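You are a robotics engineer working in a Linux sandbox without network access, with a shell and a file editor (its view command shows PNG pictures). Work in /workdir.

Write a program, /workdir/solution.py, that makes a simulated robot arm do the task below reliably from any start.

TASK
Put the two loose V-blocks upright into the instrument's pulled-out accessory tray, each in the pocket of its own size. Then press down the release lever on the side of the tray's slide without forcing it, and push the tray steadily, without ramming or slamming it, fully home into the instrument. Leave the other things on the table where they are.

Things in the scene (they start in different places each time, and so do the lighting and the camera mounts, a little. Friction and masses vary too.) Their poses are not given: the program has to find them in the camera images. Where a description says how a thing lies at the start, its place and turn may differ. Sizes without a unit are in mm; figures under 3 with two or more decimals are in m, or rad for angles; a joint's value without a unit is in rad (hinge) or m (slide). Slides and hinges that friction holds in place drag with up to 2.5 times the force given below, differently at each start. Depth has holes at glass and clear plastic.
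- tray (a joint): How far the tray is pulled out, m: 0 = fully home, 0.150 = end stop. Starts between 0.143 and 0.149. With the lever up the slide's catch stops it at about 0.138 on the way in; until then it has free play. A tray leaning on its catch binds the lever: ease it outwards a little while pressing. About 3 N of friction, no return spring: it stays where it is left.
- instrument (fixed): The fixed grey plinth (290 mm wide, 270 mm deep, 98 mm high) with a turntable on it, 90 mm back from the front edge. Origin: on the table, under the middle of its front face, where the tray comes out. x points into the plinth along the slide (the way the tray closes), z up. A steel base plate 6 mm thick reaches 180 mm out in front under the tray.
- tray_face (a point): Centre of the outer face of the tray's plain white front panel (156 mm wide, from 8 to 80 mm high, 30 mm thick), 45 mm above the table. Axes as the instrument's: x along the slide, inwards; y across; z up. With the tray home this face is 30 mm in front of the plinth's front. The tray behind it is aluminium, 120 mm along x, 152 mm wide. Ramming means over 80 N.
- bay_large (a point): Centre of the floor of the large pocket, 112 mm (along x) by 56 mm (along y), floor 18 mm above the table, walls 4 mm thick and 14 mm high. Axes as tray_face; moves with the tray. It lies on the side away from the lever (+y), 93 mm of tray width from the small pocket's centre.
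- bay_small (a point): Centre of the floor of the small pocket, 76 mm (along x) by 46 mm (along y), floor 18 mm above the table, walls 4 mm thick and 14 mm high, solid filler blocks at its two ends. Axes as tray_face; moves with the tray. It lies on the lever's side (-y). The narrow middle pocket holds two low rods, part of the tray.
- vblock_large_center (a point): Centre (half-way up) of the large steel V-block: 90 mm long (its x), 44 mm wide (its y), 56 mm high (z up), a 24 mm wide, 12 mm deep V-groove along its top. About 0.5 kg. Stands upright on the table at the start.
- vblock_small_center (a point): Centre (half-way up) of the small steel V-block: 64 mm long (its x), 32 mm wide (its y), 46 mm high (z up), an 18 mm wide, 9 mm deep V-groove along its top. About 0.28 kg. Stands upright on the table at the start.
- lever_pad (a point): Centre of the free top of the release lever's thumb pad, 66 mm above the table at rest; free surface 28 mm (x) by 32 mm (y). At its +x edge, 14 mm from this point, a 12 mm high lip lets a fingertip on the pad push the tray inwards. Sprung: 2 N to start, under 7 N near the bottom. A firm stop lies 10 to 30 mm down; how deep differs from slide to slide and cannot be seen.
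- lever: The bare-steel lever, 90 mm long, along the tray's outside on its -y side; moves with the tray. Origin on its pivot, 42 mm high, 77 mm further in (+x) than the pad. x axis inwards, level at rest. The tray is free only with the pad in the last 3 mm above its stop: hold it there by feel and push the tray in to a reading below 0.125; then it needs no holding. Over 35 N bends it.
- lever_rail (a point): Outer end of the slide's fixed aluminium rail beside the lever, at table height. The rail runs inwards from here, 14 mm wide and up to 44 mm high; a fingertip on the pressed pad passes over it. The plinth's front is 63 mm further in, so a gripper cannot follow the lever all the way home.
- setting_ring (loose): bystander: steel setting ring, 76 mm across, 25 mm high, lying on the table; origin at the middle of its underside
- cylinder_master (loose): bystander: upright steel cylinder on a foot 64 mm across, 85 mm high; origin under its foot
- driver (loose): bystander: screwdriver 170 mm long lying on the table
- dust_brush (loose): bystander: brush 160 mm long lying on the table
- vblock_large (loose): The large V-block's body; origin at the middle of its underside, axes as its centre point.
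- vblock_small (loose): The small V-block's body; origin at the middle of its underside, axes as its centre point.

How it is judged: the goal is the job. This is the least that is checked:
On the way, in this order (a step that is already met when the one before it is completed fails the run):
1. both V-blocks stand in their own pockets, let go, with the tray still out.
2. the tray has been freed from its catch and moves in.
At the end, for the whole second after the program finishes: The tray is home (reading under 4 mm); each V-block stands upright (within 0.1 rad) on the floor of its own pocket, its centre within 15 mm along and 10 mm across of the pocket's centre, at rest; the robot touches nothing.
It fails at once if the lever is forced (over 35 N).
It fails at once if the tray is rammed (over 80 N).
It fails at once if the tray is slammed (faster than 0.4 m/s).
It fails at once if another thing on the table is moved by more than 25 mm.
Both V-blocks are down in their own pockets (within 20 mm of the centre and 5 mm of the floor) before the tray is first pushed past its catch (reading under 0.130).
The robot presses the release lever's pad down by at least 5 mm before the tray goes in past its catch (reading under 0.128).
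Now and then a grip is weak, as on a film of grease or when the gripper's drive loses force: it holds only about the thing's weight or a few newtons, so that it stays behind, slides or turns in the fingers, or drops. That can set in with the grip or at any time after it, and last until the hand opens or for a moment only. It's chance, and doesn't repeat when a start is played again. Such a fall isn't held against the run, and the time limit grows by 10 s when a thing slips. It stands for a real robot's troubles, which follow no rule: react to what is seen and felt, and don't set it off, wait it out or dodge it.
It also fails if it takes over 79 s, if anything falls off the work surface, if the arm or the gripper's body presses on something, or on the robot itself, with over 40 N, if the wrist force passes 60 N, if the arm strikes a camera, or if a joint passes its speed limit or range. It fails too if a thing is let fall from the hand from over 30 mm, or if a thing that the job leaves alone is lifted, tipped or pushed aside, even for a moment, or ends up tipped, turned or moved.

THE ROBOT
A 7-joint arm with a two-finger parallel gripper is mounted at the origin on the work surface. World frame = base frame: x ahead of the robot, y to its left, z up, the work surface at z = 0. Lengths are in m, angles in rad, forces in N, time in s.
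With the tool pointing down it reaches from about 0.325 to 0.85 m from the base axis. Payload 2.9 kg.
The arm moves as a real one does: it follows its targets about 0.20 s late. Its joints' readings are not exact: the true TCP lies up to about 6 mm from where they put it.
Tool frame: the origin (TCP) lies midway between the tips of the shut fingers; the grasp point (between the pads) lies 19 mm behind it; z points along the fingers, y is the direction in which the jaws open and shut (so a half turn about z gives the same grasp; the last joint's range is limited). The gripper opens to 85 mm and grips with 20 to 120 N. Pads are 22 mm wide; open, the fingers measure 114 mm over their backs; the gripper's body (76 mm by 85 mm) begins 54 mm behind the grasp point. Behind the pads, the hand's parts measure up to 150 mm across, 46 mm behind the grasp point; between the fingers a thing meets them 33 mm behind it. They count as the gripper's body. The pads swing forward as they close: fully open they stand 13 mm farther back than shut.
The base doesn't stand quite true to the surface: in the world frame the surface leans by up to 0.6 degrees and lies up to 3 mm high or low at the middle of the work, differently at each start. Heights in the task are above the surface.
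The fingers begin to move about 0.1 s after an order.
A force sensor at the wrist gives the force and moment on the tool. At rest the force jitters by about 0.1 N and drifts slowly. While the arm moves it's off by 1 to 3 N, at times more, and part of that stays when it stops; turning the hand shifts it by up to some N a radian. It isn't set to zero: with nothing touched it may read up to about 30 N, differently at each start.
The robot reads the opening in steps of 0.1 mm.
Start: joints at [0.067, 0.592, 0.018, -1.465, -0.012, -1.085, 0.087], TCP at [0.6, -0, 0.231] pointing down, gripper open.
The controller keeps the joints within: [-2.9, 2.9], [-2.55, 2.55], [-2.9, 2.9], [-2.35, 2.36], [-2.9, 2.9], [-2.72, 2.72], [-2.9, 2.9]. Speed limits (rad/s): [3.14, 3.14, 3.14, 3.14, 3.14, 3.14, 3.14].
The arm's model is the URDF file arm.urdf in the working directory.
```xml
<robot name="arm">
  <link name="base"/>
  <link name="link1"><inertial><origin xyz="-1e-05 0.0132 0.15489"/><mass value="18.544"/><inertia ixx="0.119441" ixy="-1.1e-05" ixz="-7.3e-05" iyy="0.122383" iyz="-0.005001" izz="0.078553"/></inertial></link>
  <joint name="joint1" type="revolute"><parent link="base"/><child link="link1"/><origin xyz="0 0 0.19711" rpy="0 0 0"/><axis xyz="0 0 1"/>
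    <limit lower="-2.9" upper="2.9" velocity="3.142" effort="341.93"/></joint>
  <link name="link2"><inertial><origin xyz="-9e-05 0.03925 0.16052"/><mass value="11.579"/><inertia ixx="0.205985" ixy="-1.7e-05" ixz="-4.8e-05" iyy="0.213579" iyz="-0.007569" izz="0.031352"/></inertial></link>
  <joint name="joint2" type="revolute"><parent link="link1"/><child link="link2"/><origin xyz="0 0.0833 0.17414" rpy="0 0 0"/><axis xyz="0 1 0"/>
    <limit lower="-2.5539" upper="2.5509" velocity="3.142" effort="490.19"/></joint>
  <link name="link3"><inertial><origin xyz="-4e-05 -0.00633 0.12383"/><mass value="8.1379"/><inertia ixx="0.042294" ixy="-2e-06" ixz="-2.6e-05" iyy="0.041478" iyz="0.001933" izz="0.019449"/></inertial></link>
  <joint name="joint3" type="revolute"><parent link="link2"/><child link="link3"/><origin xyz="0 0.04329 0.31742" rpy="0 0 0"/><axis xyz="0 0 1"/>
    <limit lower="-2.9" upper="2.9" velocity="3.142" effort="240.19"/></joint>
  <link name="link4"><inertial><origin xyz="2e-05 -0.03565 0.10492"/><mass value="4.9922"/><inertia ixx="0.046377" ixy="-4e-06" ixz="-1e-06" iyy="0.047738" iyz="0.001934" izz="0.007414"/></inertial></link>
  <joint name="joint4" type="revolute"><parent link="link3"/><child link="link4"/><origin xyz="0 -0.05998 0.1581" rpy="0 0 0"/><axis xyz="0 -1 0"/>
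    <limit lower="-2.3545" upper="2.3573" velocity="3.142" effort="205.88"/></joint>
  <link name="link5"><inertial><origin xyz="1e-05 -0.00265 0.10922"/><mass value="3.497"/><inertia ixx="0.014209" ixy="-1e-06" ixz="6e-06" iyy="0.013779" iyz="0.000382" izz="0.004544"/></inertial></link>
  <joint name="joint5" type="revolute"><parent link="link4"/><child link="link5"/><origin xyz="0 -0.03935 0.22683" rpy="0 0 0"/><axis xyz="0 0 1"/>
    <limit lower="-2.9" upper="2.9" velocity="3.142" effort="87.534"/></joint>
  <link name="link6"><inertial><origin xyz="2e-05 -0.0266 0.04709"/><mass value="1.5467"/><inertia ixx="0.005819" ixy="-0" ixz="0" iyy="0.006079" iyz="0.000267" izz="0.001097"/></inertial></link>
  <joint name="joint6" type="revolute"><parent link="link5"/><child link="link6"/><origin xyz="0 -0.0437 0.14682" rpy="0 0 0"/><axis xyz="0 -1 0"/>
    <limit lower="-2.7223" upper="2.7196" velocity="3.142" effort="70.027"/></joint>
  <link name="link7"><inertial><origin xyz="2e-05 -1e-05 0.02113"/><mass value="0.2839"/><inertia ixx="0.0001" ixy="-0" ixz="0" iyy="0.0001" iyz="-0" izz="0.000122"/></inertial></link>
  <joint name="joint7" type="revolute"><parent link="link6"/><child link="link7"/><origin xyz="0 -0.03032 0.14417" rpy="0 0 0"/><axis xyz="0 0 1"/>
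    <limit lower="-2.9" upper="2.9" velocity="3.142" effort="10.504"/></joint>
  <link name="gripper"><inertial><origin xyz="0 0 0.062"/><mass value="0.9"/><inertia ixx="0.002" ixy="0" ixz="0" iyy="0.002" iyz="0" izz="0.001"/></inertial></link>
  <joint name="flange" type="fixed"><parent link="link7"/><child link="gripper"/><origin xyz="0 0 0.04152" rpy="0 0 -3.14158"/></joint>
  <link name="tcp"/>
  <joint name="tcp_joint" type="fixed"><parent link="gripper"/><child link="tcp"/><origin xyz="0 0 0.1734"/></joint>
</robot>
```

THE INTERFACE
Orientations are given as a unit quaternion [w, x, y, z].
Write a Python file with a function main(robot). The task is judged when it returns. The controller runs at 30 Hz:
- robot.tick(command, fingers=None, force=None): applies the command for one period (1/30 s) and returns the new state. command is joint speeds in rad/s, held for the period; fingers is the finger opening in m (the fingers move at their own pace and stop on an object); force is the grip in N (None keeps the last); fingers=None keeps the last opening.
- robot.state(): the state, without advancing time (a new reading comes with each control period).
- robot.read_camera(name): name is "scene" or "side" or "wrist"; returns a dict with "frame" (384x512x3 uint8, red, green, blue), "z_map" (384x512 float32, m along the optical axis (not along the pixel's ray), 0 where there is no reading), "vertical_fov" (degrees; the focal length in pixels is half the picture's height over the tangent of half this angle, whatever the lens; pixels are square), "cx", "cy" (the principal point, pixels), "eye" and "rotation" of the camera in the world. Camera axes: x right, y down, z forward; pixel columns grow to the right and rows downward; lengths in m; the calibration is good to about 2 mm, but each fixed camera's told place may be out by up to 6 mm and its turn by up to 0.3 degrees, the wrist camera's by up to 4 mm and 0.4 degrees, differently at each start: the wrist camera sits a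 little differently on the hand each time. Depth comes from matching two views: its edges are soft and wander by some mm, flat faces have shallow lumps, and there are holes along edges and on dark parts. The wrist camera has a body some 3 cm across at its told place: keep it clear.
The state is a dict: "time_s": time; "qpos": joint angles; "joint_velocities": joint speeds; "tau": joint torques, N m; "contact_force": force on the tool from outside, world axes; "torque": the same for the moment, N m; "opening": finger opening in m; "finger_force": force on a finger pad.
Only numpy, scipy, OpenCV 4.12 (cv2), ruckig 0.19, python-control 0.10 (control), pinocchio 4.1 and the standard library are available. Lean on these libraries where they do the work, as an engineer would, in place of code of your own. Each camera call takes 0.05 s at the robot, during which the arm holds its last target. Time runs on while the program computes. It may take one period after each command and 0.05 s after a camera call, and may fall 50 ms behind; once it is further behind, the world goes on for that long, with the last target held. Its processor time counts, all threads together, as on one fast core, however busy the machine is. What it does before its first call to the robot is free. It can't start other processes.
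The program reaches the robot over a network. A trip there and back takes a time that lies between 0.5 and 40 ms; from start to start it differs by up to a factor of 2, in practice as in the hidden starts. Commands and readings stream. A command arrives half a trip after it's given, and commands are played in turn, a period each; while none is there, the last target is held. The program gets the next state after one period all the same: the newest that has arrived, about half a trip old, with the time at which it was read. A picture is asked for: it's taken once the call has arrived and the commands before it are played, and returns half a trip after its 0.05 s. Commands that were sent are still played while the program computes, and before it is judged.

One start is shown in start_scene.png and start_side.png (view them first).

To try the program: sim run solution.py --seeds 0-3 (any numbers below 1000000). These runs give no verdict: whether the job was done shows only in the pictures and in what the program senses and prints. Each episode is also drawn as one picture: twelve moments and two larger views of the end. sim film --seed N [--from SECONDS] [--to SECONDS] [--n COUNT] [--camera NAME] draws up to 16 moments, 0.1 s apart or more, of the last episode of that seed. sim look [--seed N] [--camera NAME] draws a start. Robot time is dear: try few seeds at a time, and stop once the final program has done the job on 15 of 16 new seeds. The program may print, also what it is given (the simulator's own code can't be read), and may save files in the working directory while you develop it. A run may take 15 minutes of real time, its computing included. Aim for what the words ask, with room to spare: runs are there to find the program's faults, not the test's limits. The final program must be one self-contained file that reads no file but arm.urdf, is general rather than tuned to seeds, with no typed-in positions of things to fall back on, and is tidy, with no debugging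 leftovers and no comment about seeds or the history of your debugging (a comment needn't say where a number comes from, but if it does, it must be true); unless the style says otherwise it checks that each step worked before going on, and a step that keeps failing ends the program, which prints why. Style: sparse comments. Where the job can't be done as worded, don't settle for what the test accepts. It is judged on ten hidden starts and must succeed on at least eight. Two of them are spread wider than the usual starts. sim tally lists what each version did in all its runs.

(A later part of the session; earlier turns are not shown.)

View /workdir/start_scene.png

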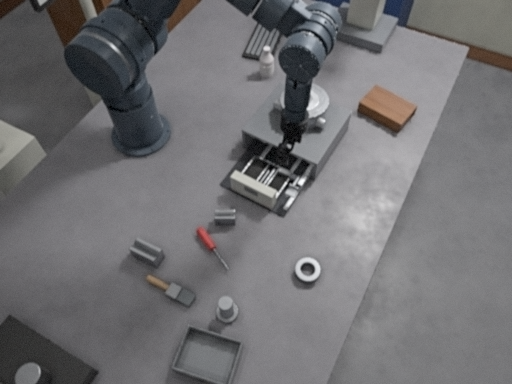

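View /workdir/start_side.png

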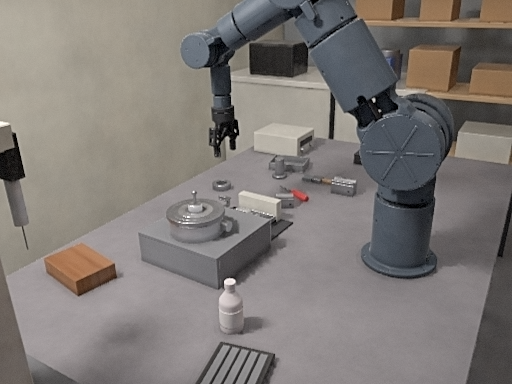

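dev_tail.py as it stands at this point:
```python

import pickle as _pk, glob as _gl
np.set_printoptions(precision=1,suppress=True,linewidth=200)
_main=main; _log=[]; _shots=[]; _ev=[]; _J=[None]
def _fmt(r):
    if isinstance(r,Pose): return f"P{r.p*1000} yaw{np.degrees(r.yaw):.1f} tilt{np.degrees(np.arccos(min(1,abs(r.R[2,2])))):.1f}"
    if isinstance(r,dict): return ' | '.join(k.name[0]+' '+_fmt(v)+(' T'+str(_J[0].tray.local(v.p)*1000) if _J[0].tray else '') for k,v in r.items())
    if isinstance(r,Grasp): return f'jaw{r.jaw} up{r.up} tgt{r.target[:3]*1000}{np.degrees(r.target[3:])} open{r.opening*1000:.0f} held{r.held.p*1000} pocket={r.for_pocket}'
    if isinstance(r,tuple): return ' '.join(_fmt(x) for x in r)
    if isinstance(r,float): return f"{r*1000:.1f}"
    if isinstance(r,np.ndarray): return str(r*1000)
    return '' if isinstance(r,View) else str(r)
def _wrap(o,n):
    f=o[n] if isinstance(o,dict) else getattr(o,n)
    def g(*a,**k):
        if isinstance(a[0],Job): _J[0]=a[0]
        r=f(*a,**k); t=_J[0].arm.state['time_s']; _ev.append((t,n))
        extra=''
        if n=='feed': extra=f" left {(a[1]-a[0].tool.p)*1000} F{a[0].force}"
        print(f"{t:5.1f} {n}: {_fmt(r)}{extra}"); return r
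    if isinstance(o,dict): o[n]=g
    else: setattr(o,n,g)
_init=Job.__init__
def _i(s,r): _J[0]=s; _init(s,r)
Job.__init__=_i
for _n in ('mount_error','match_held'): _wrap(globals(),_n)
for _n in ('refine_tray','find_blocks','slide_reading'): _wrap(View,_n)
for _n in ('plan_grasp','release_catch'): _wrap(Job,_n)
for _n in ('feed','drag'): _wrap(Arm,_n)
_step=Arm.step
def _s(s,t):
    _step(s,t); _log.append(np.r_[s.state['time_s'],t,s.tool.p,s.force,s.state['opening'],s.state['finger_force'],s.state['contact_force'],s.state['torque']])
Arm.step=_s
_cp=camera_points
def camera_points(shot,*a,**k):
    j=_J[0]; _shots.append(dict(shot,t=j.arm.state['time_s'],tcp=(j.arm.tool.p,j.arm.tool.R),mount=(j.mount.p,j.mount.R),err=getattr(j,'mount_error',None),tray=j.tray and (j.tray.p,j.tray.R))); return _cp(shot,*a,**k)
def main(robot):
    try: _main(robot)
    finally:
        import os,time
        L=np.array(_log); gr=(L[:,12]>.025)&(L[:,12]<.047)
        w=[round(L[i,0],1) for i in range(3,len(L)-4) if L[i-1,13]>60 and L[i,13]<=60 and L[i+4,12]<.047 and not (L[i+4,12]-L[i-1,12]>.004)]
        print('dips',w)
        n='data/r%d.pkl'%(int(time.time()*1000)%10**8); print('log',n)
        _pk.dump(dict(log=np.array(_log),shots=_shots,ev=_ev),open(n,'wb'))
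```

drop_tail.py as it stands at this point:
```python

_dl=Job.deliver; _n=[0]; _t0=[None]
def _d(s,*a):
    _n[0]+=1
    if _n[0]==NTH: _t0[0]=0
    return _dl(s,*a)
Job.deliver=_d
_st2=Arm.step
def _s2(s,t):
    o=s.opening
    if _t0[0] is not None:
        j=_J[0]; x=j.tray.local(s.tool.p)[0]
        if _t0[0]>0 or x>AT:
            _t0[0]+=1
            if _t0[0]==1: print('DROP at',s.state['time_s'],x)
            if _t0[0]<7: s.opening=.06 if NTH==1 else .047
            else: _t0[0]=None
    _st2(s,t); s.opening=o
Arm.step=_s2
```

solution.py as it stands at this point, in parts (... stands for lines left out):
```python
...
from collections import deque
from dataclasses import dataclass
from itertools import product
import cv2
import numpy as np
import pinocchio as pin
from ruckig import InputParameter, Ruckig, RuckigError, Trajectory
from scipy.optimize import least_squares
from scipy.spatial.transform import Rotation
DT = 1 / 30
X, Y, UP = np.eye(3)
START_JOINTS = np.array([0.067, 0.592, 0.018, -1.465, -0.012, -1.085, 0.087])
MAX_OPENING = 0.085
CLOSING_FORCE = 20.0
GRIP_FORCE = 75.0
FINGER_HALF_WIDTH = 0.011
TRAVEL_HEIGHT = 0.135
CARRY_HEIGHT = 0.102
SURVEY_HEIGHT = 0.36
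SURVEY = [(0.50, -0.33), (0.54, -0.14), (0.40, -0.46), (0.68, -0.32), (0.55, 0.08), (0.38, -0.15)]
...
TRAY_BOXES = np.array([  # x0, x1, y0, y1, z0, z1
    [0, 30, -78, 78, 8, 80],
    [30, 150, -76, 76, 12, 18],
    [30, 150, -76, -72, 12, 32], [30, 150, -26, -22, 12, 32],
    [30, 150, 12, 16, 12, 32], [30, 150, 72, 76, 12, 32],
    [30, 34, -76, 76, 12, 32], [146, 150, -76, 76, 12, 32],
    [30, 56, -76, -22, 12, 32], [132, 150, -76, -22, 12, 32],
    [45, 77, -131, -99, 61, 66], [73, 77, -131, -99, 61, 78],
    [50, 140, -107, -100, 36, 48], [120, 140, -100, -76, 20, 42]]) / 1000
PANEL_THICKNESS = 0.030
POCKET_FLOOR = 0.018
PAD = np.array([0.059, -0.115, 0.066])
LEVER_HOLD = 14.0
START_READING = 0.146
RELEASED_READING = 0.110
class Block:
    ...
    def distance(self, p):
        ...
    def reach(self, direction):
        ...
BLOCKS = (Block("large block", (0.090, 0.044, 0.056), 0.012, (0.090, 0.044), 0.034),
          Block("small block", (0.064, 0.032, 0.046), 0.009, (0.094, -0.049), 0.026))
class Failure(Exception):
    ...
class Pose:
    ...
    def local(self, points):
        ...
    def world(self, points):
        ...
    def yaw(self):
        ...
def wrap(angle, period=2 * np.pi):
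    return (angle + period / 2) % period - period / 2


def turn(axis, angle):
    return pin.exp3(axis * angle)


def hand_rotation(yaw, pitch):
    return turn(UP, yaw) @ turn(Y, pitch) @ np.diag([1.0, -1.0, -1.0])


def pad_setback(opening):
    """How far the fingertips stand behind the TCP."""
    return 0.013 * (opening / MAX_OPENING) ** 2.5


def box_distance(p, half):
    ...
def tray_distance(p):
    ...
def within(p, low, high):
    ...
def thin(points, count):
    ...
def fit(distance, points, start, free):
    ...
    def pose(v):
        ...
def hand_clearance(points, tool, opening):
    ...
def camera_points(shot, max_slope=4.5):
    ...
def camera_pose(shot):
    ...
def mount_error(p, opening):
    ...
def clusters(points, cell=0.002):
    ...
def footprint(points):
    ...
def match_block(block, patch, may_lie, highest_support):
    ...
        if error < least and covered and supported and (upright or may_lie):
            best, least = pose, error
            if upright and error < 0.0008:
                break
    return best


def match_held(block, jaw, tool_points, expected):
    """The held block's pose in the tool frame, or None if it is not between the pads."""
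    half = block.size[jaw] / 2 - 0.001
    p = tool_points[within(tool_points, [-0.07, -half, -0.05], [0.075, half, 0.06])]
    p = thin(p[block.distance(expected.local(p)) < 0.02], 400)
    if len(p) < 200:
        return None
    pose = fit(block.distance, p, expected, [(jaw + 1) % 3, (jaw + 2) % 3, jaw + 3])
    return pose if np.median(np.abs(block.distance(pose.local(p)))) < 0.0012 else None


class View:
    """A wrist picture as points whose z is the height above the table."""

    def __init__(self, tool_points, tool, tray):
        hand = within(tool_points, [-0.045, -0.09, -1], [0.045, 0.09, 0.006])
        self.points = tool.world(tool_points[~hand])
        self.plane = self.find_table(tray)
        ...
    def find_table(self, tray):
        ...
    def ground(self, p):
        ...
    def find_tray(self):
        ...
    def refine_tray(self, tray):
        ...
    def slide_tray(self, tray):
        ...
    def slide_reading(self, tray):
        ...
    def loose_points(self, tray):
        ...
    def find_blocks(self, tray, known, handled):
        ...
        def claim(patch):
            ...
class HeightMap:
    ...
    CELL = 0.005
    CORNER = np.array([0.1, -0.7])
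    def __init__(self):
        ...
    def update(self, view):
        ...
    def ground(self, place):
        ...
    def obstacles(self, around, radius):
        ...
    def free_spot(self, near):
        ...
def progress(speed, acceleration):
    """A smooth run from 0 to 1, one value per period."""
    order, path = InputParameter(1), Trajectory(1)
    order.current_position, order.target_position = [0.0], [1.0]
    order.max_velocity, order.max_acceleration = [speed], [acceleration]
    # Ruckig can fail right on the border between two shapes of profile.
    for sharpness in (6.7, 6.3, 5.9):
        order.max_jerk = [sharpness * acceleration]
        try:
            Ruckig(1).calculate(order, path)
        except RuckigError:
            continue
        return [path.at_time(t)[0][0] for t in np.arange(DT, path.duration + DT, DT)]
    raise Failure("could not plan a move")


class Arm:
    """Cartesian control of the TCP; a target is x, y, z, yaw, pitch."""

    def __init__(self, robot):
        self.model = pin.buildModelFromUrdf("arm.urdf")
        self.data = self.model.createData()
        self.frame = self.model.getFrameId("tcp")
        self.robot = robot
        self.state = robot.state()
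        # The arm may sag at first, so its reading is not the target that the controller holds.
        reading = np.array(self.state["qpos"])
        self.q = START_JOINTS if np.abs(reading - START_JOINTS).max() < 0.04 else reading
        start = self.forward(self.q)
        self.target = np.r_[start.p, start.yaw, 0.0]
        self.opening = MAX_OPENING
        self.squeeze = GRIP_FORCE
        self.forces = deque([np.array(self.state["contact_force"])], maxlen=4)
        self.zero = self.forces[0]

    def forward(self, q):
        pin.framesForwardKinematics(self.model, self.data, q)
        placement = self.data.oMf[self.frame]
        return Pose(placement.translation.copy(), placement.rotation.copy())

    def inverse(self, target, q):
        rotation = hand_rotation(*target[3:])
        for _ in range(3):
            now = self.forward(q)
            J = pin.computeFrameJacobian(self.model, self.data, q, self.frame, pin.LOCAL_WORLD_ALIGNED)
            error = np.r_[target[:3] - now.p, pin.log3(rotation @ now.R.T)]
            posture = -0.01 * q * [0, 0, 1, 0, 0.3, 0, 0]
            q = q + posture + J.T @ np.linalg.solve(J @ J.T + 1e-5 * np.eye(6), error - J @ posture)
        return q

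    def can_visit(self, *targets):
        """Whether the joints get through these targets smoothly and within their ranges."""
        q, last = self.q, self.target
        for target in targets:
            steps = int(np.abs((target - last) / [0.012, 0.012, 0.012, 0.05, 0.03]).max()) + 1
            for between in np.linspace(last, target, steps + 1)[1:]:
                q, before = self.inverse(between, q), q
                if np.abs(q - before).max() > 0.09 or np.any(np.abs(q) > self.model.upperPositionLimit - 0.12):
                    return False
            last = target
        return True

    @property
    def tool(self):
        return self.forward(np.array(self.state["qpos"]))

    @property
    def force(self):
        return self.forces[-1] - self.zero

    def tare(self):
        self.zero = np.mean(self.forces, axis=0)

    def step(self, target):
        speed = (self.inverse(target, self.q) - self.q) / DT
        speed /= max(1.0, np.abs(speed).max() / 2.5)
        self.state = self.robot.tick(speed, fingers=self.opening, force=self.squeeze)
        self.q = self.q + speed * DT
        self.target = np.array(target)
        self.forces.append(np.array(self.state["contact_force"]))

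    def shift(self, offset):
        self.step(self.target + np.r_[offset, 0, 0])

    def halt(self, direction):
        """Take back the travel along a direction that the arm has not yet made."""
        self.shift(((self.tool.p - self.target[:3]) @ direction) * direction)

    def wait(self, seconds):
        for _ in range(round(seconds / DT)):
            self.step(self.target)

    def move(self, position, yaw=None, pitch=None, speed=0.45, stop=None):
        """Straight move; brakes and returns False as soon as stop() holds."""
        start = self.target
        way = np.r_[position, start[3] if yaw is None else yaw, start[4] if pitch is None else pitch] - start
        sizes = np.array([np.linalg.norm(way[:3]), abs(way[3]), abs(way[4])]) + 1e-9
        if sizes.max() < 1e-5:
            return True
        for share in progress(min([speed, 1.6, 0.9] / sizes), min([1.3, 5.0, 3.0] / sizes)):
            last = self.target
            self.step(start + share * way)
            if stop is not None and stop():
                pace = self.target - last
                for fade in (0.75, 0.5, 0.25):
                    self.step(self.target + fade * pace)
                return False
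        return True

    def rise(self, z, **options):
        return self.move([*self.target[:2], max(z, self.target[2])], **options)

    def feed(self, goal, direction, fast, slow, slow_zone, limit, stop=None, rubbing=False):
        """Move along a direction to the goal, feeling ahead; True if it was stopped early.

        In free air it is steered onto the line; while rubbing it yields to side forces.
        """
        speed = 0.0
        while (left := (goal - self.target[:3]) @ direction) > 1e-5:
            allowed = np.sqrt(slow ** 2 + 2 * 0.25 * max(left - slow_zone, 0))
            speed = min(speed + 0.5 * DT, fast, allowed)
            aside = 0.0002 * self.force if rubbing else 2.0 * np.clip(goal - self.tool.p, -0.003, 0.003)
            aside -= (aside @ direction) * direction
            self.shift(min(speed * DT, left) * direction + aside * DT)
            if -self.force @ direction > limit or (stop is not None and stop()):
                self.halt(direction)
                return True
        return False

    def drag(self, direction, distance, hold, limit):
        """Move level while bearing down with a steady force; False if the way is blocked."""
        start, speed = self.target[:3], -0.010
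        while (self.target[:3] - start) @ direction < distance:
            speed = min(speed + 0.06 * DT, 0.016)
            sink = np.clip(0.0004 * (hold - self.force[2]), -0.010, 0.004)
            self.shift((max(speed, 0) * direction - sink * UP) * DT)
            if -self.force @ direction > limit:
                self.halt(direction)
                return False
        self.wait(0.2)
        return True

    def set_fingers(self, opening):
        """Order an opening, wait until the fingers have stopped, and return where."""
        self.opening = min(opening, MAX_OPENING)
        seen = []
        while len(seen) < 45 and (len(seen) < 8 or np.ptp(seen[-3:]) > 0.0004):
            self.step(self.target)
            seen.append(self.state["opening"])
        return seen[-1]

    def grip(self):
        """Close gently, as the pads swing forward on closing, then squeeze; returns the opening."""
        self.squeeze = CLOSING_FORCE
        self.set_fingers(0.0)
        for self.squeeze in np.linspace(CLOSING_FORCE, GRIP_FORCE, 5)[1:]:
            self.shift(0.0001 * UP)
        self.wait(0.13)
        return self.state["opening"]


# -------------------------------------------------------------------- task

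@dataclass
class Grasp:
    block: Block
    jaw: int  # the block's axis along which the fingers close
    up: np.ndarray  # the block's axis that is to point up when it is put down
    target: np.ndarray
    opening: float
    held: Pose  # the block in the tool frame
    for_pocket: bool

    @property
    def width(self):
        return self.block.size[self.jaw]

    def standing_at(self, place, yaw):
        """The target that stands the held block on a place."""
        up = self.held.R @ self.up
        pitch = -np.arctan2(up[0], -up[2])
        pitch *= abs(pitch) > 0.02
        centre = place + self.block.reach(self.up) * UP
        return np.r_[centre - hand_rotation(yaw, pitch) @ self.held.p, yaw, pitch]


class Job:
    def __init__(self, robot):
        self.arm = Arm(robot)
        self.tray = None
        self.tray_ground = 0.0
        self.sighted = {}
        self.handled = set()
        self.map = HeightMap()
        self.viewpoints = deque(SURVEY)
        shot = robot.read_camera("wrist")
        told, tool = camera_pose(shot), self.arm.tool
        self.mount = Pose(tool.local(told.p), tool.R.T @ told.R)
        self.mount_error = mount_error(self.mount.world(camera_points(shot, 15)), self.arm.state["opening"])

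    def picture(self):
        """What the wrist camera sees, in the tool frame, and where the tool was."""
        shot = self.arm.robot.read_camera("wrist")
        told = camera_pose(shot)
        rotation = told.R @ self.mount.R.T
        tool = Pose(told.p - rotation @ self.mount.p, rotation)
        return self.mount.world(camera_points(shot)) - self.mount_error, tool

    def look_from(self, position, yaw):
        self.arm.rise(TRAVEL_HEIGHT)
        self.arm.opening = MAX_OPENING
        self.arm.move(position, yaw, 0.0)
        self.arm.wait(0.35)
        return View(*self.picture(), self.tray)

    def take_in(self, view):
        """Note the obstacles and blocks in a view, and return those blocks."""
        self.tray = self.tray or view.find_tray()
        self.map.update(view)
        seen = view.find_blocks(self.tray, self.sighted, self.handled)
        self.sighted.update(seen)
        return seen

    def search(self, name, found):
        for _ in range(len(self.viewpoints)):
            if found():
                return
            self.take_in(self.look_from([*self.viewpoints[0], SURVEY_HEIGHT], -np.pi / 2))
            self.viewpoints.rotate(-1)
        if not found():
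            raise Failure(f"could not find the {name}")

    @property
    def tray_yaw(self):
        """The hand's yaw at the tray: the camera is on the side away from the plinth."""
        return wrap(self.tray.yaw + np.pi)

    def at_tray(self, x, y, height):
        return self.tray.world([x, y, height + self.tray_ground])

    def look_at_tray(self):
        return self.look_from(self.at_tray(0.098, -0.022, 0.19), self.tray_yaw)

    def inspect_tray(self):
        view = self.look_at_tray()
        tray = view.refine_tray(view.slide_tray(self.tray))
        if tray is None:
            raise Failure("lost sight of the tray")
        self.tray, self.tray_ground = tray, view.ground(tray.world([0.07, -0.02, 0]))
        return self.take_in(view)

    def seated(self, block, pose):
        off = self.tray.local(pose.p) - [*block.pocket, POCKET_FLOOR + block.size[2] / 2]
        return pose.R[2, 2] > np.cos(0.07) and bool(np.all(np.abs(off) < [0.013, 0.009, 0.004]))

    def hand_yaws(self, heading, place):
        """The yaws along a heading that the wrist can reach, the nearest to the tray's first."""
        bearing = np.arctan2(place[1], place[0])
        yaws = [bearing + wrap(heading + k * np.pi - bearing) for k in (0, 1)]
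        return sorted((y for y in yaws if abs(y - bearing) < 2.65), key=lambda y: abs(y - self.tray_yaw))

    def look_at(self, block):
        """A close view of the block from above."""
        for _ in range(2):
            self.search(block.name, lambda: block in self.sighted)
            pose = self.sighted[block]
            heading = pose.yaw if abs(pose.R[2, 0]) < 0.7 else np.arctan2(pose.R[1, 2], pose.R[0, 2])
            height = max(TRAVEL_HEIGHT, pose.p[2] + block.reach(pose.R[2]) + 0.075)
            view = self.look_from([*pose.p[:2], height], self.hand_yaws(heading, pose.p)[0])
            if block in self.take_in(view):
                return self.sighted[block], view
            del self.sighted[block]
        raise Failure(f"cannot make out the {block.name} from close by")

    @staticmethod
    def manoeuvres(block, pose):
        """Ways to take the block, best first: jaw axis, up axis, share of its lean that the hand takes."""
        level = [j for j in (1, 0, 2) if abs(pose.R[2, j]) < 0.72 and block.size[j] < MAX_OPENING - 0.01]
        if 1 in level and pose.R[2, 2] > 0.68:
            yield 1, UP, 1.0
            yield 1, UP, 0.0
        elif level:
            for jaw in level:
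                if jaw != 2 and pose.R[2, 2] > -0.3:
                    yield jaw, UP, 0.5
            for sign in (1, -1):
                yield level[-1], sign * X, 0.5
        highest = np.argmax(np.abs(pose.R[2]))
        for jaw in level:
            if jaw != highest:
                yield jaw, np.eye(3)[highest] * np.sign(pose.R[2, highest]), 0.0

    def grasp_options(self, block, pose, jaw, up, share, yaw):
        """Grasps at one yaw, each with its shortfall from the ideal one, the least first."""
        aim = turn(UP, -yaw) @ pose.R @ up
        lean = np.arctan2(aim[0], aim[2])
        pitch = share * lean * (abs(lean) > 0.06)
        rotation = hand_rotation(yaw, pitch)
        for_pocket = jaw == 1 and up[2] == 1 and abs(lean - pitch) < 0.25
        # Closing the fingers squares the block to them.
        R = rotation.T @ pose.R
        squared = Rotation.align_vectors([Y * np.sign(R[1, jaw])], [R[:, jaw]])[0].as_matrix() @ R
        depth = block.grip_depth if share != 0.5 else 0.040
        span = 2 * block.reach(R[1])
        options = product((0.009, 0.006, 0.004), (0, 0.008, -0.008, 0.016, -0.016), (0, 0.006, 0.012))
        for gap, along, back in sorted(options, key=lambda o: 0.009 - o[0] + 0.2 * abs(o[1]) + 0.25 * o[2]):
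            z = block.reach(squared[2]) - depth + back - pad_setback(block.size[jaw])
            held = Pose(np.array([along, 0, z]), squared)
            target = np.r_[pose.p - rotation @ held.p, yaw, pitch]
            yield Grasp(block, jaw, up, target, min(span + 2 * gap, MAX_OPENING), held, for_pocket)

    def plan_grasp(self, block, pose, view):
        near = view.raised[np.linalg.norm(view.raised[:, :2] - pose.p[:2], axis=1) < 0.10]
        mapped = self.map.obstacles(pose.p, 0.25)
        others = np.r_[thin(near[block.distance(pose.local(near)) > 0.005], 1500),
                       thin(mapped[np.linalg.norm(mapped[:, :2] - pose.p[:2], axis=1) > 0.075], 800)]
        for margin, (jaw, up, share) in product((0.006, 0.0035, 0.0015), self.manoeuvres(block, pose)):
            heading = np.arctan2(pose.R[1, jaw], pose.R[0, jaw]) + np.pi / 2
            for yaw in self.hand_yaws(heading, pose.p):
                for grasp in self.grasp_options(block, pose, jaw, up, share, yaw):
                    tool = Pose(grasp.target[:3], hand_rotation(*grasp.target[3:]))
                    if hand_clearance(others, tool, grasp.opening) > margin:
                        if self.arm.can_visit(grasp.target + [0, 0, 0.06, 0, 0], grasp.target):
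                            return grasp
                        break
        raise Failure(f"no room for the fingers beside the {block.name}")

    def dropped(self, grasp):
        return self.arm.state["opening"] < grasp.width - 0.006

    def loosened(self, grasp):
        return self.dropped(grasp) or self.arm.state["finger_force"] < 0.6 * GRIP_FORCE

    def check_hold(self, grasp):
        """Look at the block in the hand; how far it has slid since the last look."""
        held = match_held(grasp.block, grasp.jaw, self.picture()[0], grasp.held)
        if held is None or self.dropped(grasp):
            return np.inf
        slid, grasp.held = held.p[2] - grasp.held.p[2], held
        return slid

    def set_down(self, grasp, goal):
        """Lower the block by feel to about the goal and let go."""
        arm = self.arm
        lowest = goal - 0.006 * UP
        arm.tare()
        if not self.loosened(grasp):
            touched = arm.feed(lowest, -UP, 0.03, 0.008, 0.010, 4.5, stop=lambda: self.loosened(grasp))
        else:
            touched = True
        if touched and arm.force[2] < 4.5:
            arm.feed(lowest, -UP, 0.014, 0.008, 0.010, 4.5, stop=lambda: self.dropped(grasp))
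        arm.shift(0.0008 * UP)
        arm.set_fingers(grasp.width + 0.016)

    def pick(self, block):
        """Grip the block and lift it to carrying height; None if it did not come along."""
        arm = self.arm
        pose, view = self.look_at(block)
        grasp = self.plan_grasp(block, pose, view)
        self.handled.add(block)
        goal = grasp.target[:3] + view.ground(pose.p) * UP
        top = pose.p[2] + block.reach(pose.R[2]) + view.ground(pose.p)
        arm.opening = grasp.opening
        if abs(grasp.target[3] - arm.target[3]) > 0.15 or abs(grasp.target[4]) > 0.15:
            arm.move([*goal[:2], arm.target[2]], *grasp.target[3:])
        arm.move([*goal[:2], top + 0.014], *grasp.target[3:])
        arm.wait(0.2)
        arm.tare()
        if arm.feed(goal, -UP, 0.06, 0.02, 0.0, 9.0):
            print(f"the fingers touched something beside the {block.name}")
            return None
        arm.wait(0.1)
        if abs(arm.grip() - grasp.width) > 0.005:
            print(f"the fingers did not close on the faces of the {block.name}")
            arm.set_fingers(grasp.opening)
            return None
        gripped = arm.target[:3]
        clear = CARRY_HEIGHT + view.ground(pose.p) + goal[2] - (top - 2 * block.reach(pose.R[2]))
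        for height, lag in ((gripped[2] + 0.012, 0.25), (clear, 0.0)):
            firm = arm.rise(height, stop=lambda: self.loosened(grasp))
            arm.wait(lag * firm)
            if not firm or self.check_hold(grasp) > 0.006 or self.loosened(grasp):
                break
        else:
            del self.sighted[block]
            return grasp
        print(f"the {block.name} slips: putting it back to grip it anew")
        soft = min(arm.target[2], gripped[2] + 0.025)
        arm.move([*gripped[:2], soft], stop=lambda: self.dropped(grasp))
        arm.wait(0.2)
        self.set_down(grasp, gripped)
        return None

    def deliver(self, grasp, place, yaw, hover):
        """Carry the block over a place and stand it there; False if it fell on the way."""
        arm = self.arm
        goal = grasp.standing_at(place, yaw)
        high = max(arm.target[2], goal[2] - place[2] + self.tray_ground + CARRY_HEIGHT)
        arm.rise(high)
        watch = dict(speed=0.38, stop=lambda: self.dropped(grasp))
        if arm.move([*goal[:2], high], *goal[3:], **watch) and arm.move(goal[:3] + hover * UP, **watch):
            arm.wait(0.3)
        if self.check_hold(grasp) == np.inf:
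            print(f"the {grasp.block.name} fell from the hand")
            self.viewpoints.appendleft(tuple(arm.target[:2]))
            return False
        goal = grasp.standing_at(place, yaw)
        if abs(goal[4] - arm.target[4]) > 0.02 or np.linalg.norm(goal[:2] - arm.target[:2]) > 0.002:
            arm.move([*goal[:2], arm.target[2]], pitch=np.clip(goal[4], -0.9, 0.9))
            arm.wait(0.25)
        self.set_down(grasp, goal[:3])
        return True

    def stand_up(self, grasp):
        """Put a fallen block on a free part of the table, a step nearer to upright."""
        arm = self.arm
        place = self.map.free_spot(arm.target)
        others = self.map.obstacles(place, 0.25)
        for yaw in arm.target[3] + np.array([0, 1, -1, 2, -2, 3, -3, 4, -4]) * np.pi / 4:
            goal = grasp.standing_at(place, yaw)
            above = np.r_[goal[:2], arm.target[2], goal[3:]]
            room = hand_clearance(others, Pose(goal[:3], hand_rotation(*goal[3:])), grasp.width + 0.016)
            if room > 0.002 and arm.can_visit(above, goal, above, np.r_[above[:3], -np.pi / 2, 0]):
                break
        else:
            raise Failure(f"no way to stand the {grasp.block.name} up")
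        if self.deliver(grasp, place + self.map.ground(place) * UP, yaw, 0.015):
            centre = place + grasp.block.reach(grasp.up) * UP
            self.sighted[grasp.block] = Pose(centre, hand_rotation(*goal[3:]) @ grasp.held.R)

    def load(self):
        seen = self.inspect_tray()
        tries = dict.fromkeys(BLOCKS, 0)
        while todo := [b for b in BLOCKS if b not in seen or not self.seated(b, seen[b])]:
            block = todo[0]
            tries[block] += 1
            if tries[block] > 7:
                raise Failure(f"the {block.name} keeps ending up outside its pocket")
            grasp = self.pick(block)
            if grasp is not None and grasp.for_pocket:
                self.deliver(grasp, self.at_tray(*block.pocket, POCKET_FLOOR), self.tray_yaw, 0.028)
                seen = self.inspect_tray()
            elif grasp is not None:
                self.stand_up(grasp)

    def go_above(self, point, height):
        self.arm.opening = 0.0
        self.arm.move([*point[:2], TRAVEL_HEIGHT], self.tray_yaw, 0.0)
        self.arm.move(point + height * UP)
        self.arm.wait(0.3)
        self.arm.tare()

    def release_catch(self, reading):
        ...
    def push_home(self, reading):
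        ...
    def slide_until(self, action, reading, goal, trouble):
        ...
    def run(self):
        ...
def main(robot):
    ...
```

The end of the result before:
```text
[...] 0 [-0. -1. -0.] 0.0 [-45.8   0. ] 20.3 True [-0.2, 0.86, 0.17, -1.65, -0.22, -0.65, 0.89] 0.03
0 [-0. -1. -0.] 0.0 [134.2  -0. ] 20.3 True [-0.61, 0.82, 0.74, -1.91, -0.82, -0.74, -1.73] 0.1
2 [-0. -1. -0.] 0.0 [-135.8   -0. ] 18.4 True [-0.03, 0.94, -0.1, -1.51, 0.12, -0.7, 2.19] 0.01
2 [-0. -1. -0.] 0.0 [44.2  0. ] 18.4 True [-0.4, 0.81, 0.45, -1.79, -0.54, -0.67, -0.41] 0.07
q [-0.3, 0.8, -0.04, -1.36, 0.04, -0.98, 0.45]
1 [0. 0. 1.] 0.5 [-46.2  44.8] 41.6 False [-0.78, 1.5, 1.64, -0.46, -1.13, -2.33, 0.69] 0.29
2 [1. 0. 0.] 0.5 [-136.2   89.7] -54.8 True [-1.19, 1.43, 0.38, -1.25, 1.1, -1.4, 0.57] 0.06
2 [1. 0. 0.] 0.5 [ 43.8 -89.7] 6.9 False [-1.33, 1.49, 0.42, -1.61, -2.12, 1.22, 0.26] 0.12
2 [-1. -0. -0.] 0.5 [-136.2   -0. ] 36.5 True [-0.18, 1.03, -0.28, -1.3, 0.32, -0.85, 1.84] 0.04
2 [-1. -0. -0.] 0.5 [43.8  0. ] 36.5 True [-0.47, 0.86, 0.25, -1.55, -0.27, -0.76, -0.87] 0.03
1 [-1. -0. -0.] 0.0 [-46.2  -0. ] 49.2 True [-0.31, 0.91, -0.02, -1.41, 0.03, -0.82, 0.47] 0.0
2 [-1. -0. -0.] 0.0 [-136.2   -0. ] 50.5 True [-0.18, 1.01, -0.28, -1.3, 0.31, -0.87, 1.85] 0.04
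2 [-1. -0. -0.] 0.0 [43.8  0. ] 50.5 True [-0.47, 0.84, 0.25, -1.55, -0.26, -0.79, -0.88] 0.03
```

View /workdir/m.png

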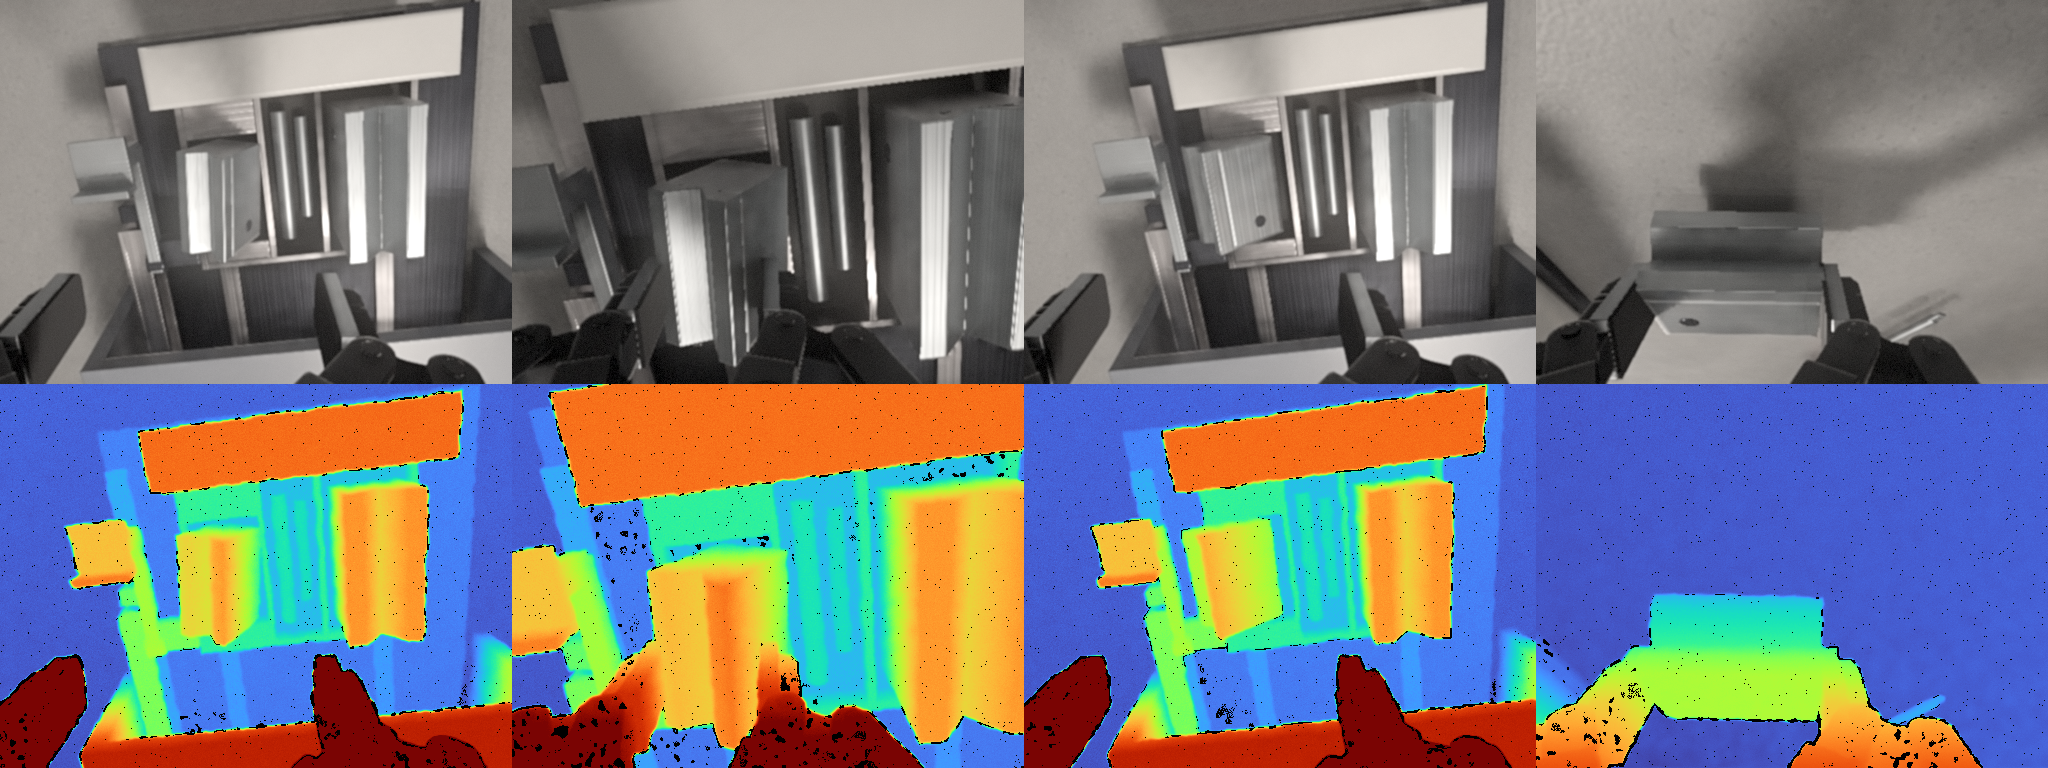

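```bash
cd /workdir; python3 - <<'E'
s=open('solution.py').read()
def rep(a,b,n=1):
    global s
    assert s.count(a)>=1,a
    s=s.replace(a,b)
def between(a,b,new):
    global s
    i=s.index(a); j=s.index(b,i); s=s[:i]+new+s[j:]
between('def hand_rotation','def pad_setback','''def hand_rotation(yaw, pitch, roll):
    return turn(UP, yaw) @ turn(X, roll) @ turn(Y, pitch) @ np.diag([1.0, -1.0, -1.0])


def tool_pose(target):
    return Pose(target[:3], hand_rotation(*target[3:]))


def at_height(target, z):
    return np.r_[target[:2], z, target[3:]]


''')
between('def match_held','class View','''def match_held(block, jaw, tool_points, tool, expected):
    """The held block's pose in the tool frame, or None if it is not seen between the pads."""
    half = block.size[jaw] / 2 - 0.001
    p = tool_points[within(tool_points, [-0.07, -half, -0.05], [0.075, half, 0.06])]
    p = p[(p - expected.p) @ tool.R[2] > -0.005]
    p = thin(p[block.distance(expected.local(p)) < 0.02], 400)
    if len(p) < 200:
        return None
    pose = fit(block.distance, p, expected, [(jaw + 1) % 3, (jaw + 2) % 3, jaw + 3])
    return pose if np.median(np.abs(block.distance(pose.local(p)))) < 0.0012 else None


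''')
rep("a target is x, y, z, yaw, pitch.","a target is x, y, z, yaw, pitch, roll.")
rep("np.r_[start.p, start.yaw, 0.0]","np.r_[start.p, start.yaw, 0.0, 0.0]")
between('    def inverse(self','    @property\n    def tool','''    def jacobian(self, q):
        return pin.computeFrameJacobian(self.model, self.data, q, self.frame, pin.LOCAL_WORLD_ALIGNED)

    def inverse(self, target, q, rounds=3):
        """Joints near q that reach the target; the elbow drifts back to the middle."""
        goal = tool_pose(target)
        for _ in range(rounds):
            now, J = self.forward(q), self.jacobian(q)
            error = np.r_[goal.p - now.p, pin.log3(goal.R @ now.R.T)]
            drift = np.array([0, 0, 0 if self.tilted(target) else -0.01 * q[2], 0, 0, 0, 0])
            change = drift + J.T @ np.linalg.solve(J @ J.T + 1e-5 * np.eye(6), error - J @ drift)
            q = q + change / max(1.0, np.abs(change).max() / 0.3)
        return q

    @staticmethod
    def tilted(target):
        return np.hypot(*target[4:]) > 0.2

    def posture(self, target, lowest):
        """Joints at the target from which the tool can go straight down to a height, or None."""
        bearing = np.arctan2(target[1], target[0])
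        for swivel, bend in product((0, 0.7, -0.7, 1.2, -1.2), (-1.1, 0.8)):
            guess = np.array([bearing - 0.7 * swivel, 0.8, swivel, -1.5, 0, bend, wrap(bearing - target[3])])
            path = [self.inverse(target, guess, 18)]
            for z in np.linspace(target[2], lowest, 9):
                path.append(self.inverse(at_height(target, z), path[-1], 2))
            path = np.array(path)
            reached = np.linalg.norm(self.forward(path[-1]).p - [*target[:2], lowest]) < 0.001
            in_range = np.all(np.abs(path) < self.model.upperPositionLimit - 0.1)
            smooth = np.abs(np.diff(path, axis=0)).max() < 0.15 and np.abs(path[:, 5]).min() > 0.2
            if reached and in_range and smooth and np.abs(path[:, [2, 4]]).max() < 2.0:
                return path[1]
        return None

''')
between('    def step(self','    def halt','''    def drive(self, q):
        speed = (q - self.q) / DT
        speed /= max(1.0, np.abs(speed).max() / 2.5)
        self.state = self.robot.tick(speed, fingers=self.opening, force=self.squeeze)
        self.q = self.q + speed * DT
        self.forces.append(np.array(self.state["contact_force"]))

    def step(self, target):
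        self.target = np.array(target)
        self.drive(self.inverse(target, self.q))

    def shift(self, offset):
        self.step(self.target + np.r_[offset, 0, 0, 0])

''')
between('    def move(self','    def rise','''    def move(self, goal, speed=0.45, stop=None):
        """Straight move to a target or a position; brakes and returns False as soon as stop() holds."""
        start = self.target
        way = np.r_[goal, start[len(goal):]] - start
        sizes = np.array([np.linalg.norm(way[:3]), abs(way[3]), np.hypot(*way[4:])]) + 1e-9
        if sizes.max() < 1e-5:
            return True
        for share in progress(min([speed, 1.6, 0.8] / sizes), min([1.3, 5.0, 3.0] / sizes)):
            last = self.target
            self.step(start + share * way)
            if stop is not None and stop():
                pace = self.target - last
                for fade in (0.75, 0.5, 0.25):
                    self.step(self.target + fade * pace)
                return False
        return True

    def travel(self, target, lowest=None, **options):
        """A move in free air; a tilted hand is turned joint by joint, past the wrist's singularity."""
        if not (self.tilted(target) or self.tilted(self.target)):
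            return self.move(target, **options)
        q_start, start = self.q, self.target[:3]
        q_end = self.posture(target, target[2] if lowest is None else lowest)
        if q_end is None:
            raise Failure("the arm cannot take the pose that is needed")
        size = max(np.abs(q_end - q_start).max() / 1.4, np.linalg.norm(target[:3] - start) / 0.35, 0.05)
        for share in progress(1 / size, 2.5 / size):
            q = q_start + share * (q_end - q_start)
            for _ in range(4):
                error = start + share * (target[:3] - start) - self.forward(q).p
                q[[0, 1, 3]] += np.linalg.solve(self.jacobian(q)[:3, [0, 1, 3]], error)
            self.drive(q)
        self.target = np.array(target)
        return True

''')
between('    def standing_at','class Job','''    def standing_at(self, place, yaw):
        """The target that stands the held block on a place."""
        up = self.held.R @ self.up
        pitch = -np.arctan2(up[0], -up[2])
        pitch *= abs(pitch) > 0.02
        centre = place + self.block.reach(self.up) * UP
        return np.r_[centre - hand_rotation(yaw, pitch, 0) @ self.held.p, yaw, pitch, 0]


''')
rep("self.arm.move(position, yaw, 0.0)","self.arm.travel(np.r_[position, yaw, 0, 0])")
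between('    def hand_yaws','    def look_at(','''    def hand_yaws(self, heading, place):
        """Both yaws along a heading; first the one within the wrist's range and nearer the tray's."""
        bearing = np.arctan2(place[1], place[0])
        yaws = [bearing + wrap(heading + k * np.pi - bearing) for k in (0, 1)]
        return sorted(yaws, key=lambda yaw: (abs(yaw - bearing) > 2.6, abs(yaw - self.tray_yaw)))

''')
between('    @staticmethod\n    def manoeuvres','    def dropped','''    @staticmethod
    def manoeuvres(block, pose):
        """Ways to take the block, best first.

        Each is the jaw axis, the axis to end up on top, and the share of that axis's lean that the
        hand has when it grips. A fallen block is turned a quarter at a time, if need be over its end.
        """
        level = [j for j in (1, 0, 2) if abs(pose.R[2, j]) < 0.72 and block.size[j] < MAX_OPENING - 0.01]
        if 1 in level and pose.R[2, 2] > 0.68:
            yield 1, UP, 1.0
        for up, jaw in product((UP, X, -X), level):
            rise = pose.R[2] @ up
            if up[jaw] == 0 and -0.3 < rise < 0.9 and (up[2] or abs(pose.R[2, 0]) < 0.7):
                yield jaw, up, 0.5
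        highest = np.argmax(np.abs(pose.R[2]))
        for jaw in level:
            if jaw != highest:
                yield jaw, np.eye(3)[highest] * np.sign(pose.R[2, highest]), 0.0

    @staticmethod
    def grasp_options(block, pose, jaw, up, share, yaw):
        """Grasps at one yaw, from the ideal one to narrower, shifted and shallower ones."""
        axes = turn(UP, -yaw) @ pose.R
        roll = np.arctan(axes[2, jaw] / axes[1, jaw])
        aim = turn(X, -roll) @ axes @ up
        lean = np.arctan2(aim[0], aim[2])
        pitch, roll = share * lean * (abs(lean) > 0.06), roll * (abs(roll) > 0.06)
        rotation = hand_rotation(yaw, pitch, roll)
        for_pocket = jaw == 1 and up[2] == 1 and abs(lean - pitch) < 0.18
        # Closing the fingers squares the block to them.
        R = rotation.T @ pose.R
        squared = Rotation.align_vectors([Y * np.sign(R[1, jaw])], [R[:, jaw]])[0].as_matrix() @ R
        depth = 0.040 if share == 0.5 else block.grip_depth
        backs = (0, 0.006, 0.012) if for_pocket else (0, 0.006, 0.012, 0.018)
        options = product((0.009, 0.006, 0.004), (0, 0.008, -0.008, 0.016, -0.016), backs)
        for gap, along, back in sorted(options, key=lambda o: 0.2 * abs(o[1]) + 0.25 * o[2] - o[0]):
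            z = block.reach(squared[2]) - depth + back - pad_setback(block.size[jaw])
            held = Pose(np.array([along, 0, z]), squared)
            target = np.r_[pose.p - rotation @ held.p, yaw, pitch, roll]
            if for_pocket or min(block.reach(up), pose.p[2]) - z * np.cos(pitch) > 0.012:
                yield Grasp(block, jaw, up, target, min(2 * block.reach(R[1]) + 2 * gap, MAX_OPENING), held, for_pocket)

    def plan_grasp(self, block, pose, view):
        near = view.raised[np.linalg.norm(view.raised[:, :2] - pose.p[:2], axis=1) < 0.08]
        mapped = self.map.obstacles(pose.p, 0.25)
        others = np.r_[thin(near[block.distance(pose.local(near)) > 0.005], 1200),
                       thin(mapped[np.linalg.norm(mapped[:, :2] - pose.p[:2], axis=1) > 0.075], 800)]
        for jaw, up, share in self.manoeuvres(block, pose):
            heading = np.arctan2(pose.R[1, jaw], pose.R[0, jaw]) + np.pi / 2
            for yaw in self.hand_yaws(heading, pose.p):
                best, room = None, 0.0015
                for grasp in self.grasp_options(block, pose, jaw, up, share, yaw):
                    clearance = hand_clearance(others, tool_pose(grasp.target), grasp.opening)
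                    if clearance > room + 0.0005:
                        best, room = grasp, clearance
                    if room > 0.006:
                        break
                if best and self.arm.posture(at_height(best.target, self.arm.target[2]), best.target[2]) is not None:
                    return best
        raise Failure(f"no room for the fingers beside the {block.name}")

''')
between('    def check_hold','    def load','''    def check_hold(self, grasp):
        """Look at the block in the hand: how far it has slid since the last look, None if unseen."""
        held = match_held(grasp.block, grasp.jaw, *self.picture(), grasp.held)
        if held is None or self.dropped(grasp):
            return None
        slid, grasp.held = held.p[2] - grasp.held.p[2], held
        return slid

    def set_down(self, grasp, goal, sure):
        """Lower the block by feel to about the goal, slowly if its hold is not sure, and let go."""
        arm = self.arm
        lowest = goal - 0.006 * UP
        arm.tare()
        if sure and not self.loosened(grasp):
            arm.feed(lowest, -UP, 0.025, 0.008, 0.011, 4.5, stop=lambda: self.loosened(grasp))
        if arm.force[2] < 4.5:
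            arm.feed(lowest, -UP, 0.011, 0.008, 0.011, 4.5, stop=lambda: self.dropped(grasp))
        arm.shift(0.0008 * UP)
        arm.set_fingers(grasp.width + 0.016)

    def lift(self, grasp, height):
        """Lift the gripped block, checking that it comes along; if it slips, put it back."""
        arm = self.arm
        gripped, held = arm.target[:3], grasp.held
        for z, lag in ((gripped[2] + 0.012, 0.25), (height, 0.0)):
            if not arm.rise(z, stop=lambda: self.loosened(grasp)):
                break
            arm.wait(lag)
            slid = self.check_hold(grasp)
            if slid is None or slid > 0.006 or self.loosened(grasp):
                break
        else:
            return True
        print(f"the {grasp.block.name} slips: putting it back to grip it anew")
        arm.move([*gripped[:2], min(arm.target[2], gripped[2] + grasp.block.grip_depth)])
        arm.wait(0.25)
        sure = self.check_hold(grasp) is not None
        self.set_down(grasp, gripped + (grasp.held.p[2] - held.p[2]) * sure * UP, sure)
        return False

    def pick(self, block):
        """Grip the block and lift it to carrying height; None if that did not work."""
        arm = self.arm
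        pose, view = self.look_at(block)
        grasp = self.plan_grasp(block, pose, view)
        self.handled.add(block)
        ground, half_height = view.ground(pose.p), block.reach(pose.R[2])
        goal = at_height(grasp.target, grasp.target[2] + ground)
        arm.opening = grasp.opening
        if np.abs(goal[3:] - arm.target[3:]).max() > 0.15:
            arm.travel(at_height(goal, arm.target[2]), goal[2])
        arm.move(at_height(goal, ground + pose.p[2] + half_height + 0.014))
        arm.wait(0.2)
        arm.tare()
        if arm.feed(goal[:3], -UP, 0.06, 0.02, 0.002, 9.0):
            print(f"the fingers touched something beside the {block.name}")
            return None
        arm.wait(0.1)
        if abs(arm.grip() - grasp.width) > 0.005:
            print(f"the fingers did not close on the faces of the {block.name}")
            arm.set_fingers(grasp.opening)
            return None
        if not self.lift(grasp, goal[2] + CARRY_HEIGHT - (pose.p[2] - half_height)):
            return None
        del self.sighted[block]
        return grasp

    def deliver(self, grasp, place, yaw, hover):
        """Carry the block over a place and stand it there; False if it fell on the way."""
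        arm = self.arm
        goal = grasp.standing_at(place, yaw)
        high = max(arm.target[2], goal[2] - place[2] + self.tray_ground + CARRY_HEIGHT)
        arm.rise(high)
        watch = dict(speed=0.38, stop=lambda: self.dropped(grasp))
        if arm.travel(at_height(goal, high), goal[2], **watch) and arm.move(goal[:3] + hover * UP, **watch):
            arm.wait(0.3)
        sure = self.check_hold(grasp) is not None
        if self.dropped(grasp):
            print(f"the {grasp.block.name} fell from the hand")
            self.viewpoints.appendleft(arm.tool.p[:2] - [0, 0.10])
            return False
        pitch, goal = goal[4], grasp.standing_at(place, yaw)
        goal[4] = np.clip(goal[4], pitch - 0.35, pitch + 0.35)
        if abs(goal[4] - pitch) > 0.02 or np.linalg.norm(goal[:2] - arm.target[:2]) > 0.002:
            arm.move(at_height(goal, arm.target[2]))
            arm.wait(0.25)
        self.set_down(grasp, goal[:3], sure)
        return True

    def stand_up(self, grasp):
        """Put a fallen block on a free part of the table, a step nearer to upright."""
        arm = self.arm
        place = self.map.free_spot(arm.target)
        others = self.map.obstacles(place, 0.25)
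        bearing = np.arctan2(place[1], place[0])
        for yaw in bearing + wrap(arm.target[3] - bearing + np.array([0, 1, -1, 2, -2, 3, -3, 4]) * np.pi / 4):
            goal = grasp.standing_at(place, yaw)
            clear = hand_clearance(others, tool_pose(goal), grasp.width + 0.016) > 0.002
            if clear and arm.posture(at_height(goal, arm.target[2]), goal[2]) is not None:
                break
        else:
            raise Failure(f"no way to stand the {grasp.block.name} up")
        if self.deliver(grasp, place + self.map.ground(place) * UP, yaw, 0.015):
            centre = place + grasp.block.reach(grasp.up) * UP
            self.sighted[grasp.block] = Pose(centre, tool_pose(goal).R @ grasp.held.R)

''')
rep("self.tray_yaw, 0.028)","self.tray_yaw, 0.024)")
rep("self.arm.move([*point[:2], TRAVEL_HEIGHT], self.tray_yaw, 0.0)","self.arm.move([*point[:2], TRAVEL_HEIGHT, self.tray_yaw, 0, 0])")
open('solution.py','w').write(s)
d=open('dev_tail.py').read()
d=d.replace("_step=Arm.step","_step=Arm.drive").replace("s.state['time_s'],t,s.tool.p","s.state['time_s'],s.target[:5],s.tool.p").replace("s.state['torque']]","s.state['torque'],s.q]").replace("Arm.step=_s","Arm.drive=_s")
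open('dev_tail.py','w').write(d)
d=open('drop_tail.py').read().replace('Arm.step','Arm.drive'); open('drop_tail.py','w').write(d)
E
cat > dbg2.py <<'E'
from solution import *
import time
class R:
    def __init__(s): s.q=START_JOINTS.copy(); s.log=[]
    def state(s): return dict(qpos=s.q,contact_force=np.zeros(3),opening=.085)
    def tick(s,v,**k): s.q=s.q+v*DT; s.log.append(np.r_[s.q,v]); return s.state()
rng=np.random.default_rng(0); bad=0; out=[]
for i in range(150):
    r=R(); a=Arm(r); b=rng.uniform(-.9,.1); rr=rng.uniform(.4,.72); p=np.array([rr*np.cos(b),rr*np.sin(b),.135])
    a.travel(np.r_[p,-1.57,0,0]); yaw=rng.uniform(-np.pi,np.pi); t0=time.process_time()
    ok=[t for t in (np.r_[p,b+wrap(yaw-b),.78,0],np.r_[p,b+wrap(yaw+np.pi-b),-.78,0]) if a.posture(t,.02) is not None]; dt=time.process_time()-t0
    if not ok: bad+=1; print('none',rr,wrap(yaw-b)); continue
    n=len(r.log); a.travel(ok[0],.02); n1=len(r.log); a.move(at_height(ok[0],.02)); a.rise(.135)
    for dy in np.array([0,1,-1,2,-2,3,-3,4])*np.pi/4:
        t=np.r_[p,b+wrap(ok[0][3]+dy-b),-ok[0][4],0]
        if a.posture(t,.02) is not None: break
    a.travel(t,.02); a.move(at_height(t,.02)); a.rise(.135); a.travel(np.r_[p,-1.57,0,0])
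    L=np.array(r.log[n:]); P=[a.forward(q) for q in L[:,:7]]
    low=[]
    for q in L[:,:7]: pin.forwardKinematics(a.model,a.data,q); low.append(min(a.data.oMi[k].translation[2] for k in (4,5,6)))
    out.append([dt,(n1-n)*DT,len(L)*DT,abs(L[:,7:]).max(),(abs(L[:,:7])-a.model.upperPositionLimit).max(),max(np.arccos(-x.R[2,2]) for x in P),max(np.linalg.norm(x.p[:2]-p[:2]) for x in P),min(low),abs(r.q[[2,4]]).max()])
np.set_printoptions(precision=3,suppress=True,linewidth=200); print(bad); print(np.percentile(out,[0,50,90,100],axis=0))
E
OMP_NUM_THREADS=1 python3 dbg2.py
```

```text
none 0.4863317484044385 -2.621110097331978
none 0.5227768173638027 -2.874508255526364
none 0.47380550687799916 -2.711057449368823
none 0.7014761953620793 -0.14705325294023286
none 0.6013146084927069 -2.804789375018929
none 0.7054689579810358 0.45896822337723053
none 0.5984683046449208 -2.6976308446981125
none 0.5416809052718501 3.069227259290587
none 0.5376955942233066 -2.7991408677676963
none 0.4863477713602561 2.872694168983112
none 0.42845940487880707 -2.878484786218225
none 0.5927165364414803 -3.0553832152777973
none 0.4225044011421498 -3.139168329777047
none 0.5564307315613631 -3.12075872068924
none 0.649980960664441 -0.18491217470047028
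none 0.5357140753420842 3.0701824829590985
none 0.5866624150155123 -2.885695351184863
none 0.452277789163826 -2.9981075541871363
none 0.46115528750722395 -2.975293664612936
none 0.4646937900721551 -3.0284982498124826
none 0.5876410735354809 -2.676028144726933
none 0.7137625520571156 0.6519400075429918
none 0.6691761124943896 0.2840892613734094
23
[[ 0.002  1.033  6.4    1.4   -0.894  0.78   0.     0.254  0.   ]
 [ 0.002  1.467  8.767  1.42  -0.416  0.78   0.     0.262  0.053]
 [ 0.012  2.893 10.827  1.677 -0.171  0.786  0.     0.27   0.114]
 [ 0.021  3.6   12.467  2.079  0.002  0.928  0.     0.288  0.147]]
/workdir/dbg2.py:21: RuntimeWarning: invalid value encountered in arccos
  out.append([dt,(n1-n)*DT,len(L)*DT,abs(L[:,7:]).max(),(abs(L[:,:7])-a.model.upperPositionLimit).max(),max(np.arccos(-x.R[2,2]) for x in P),max(np.linalg.norm(x.p[:2]-p[:2]) for x in P),min(low),abs(r.q[[2,4]]).max()])
```

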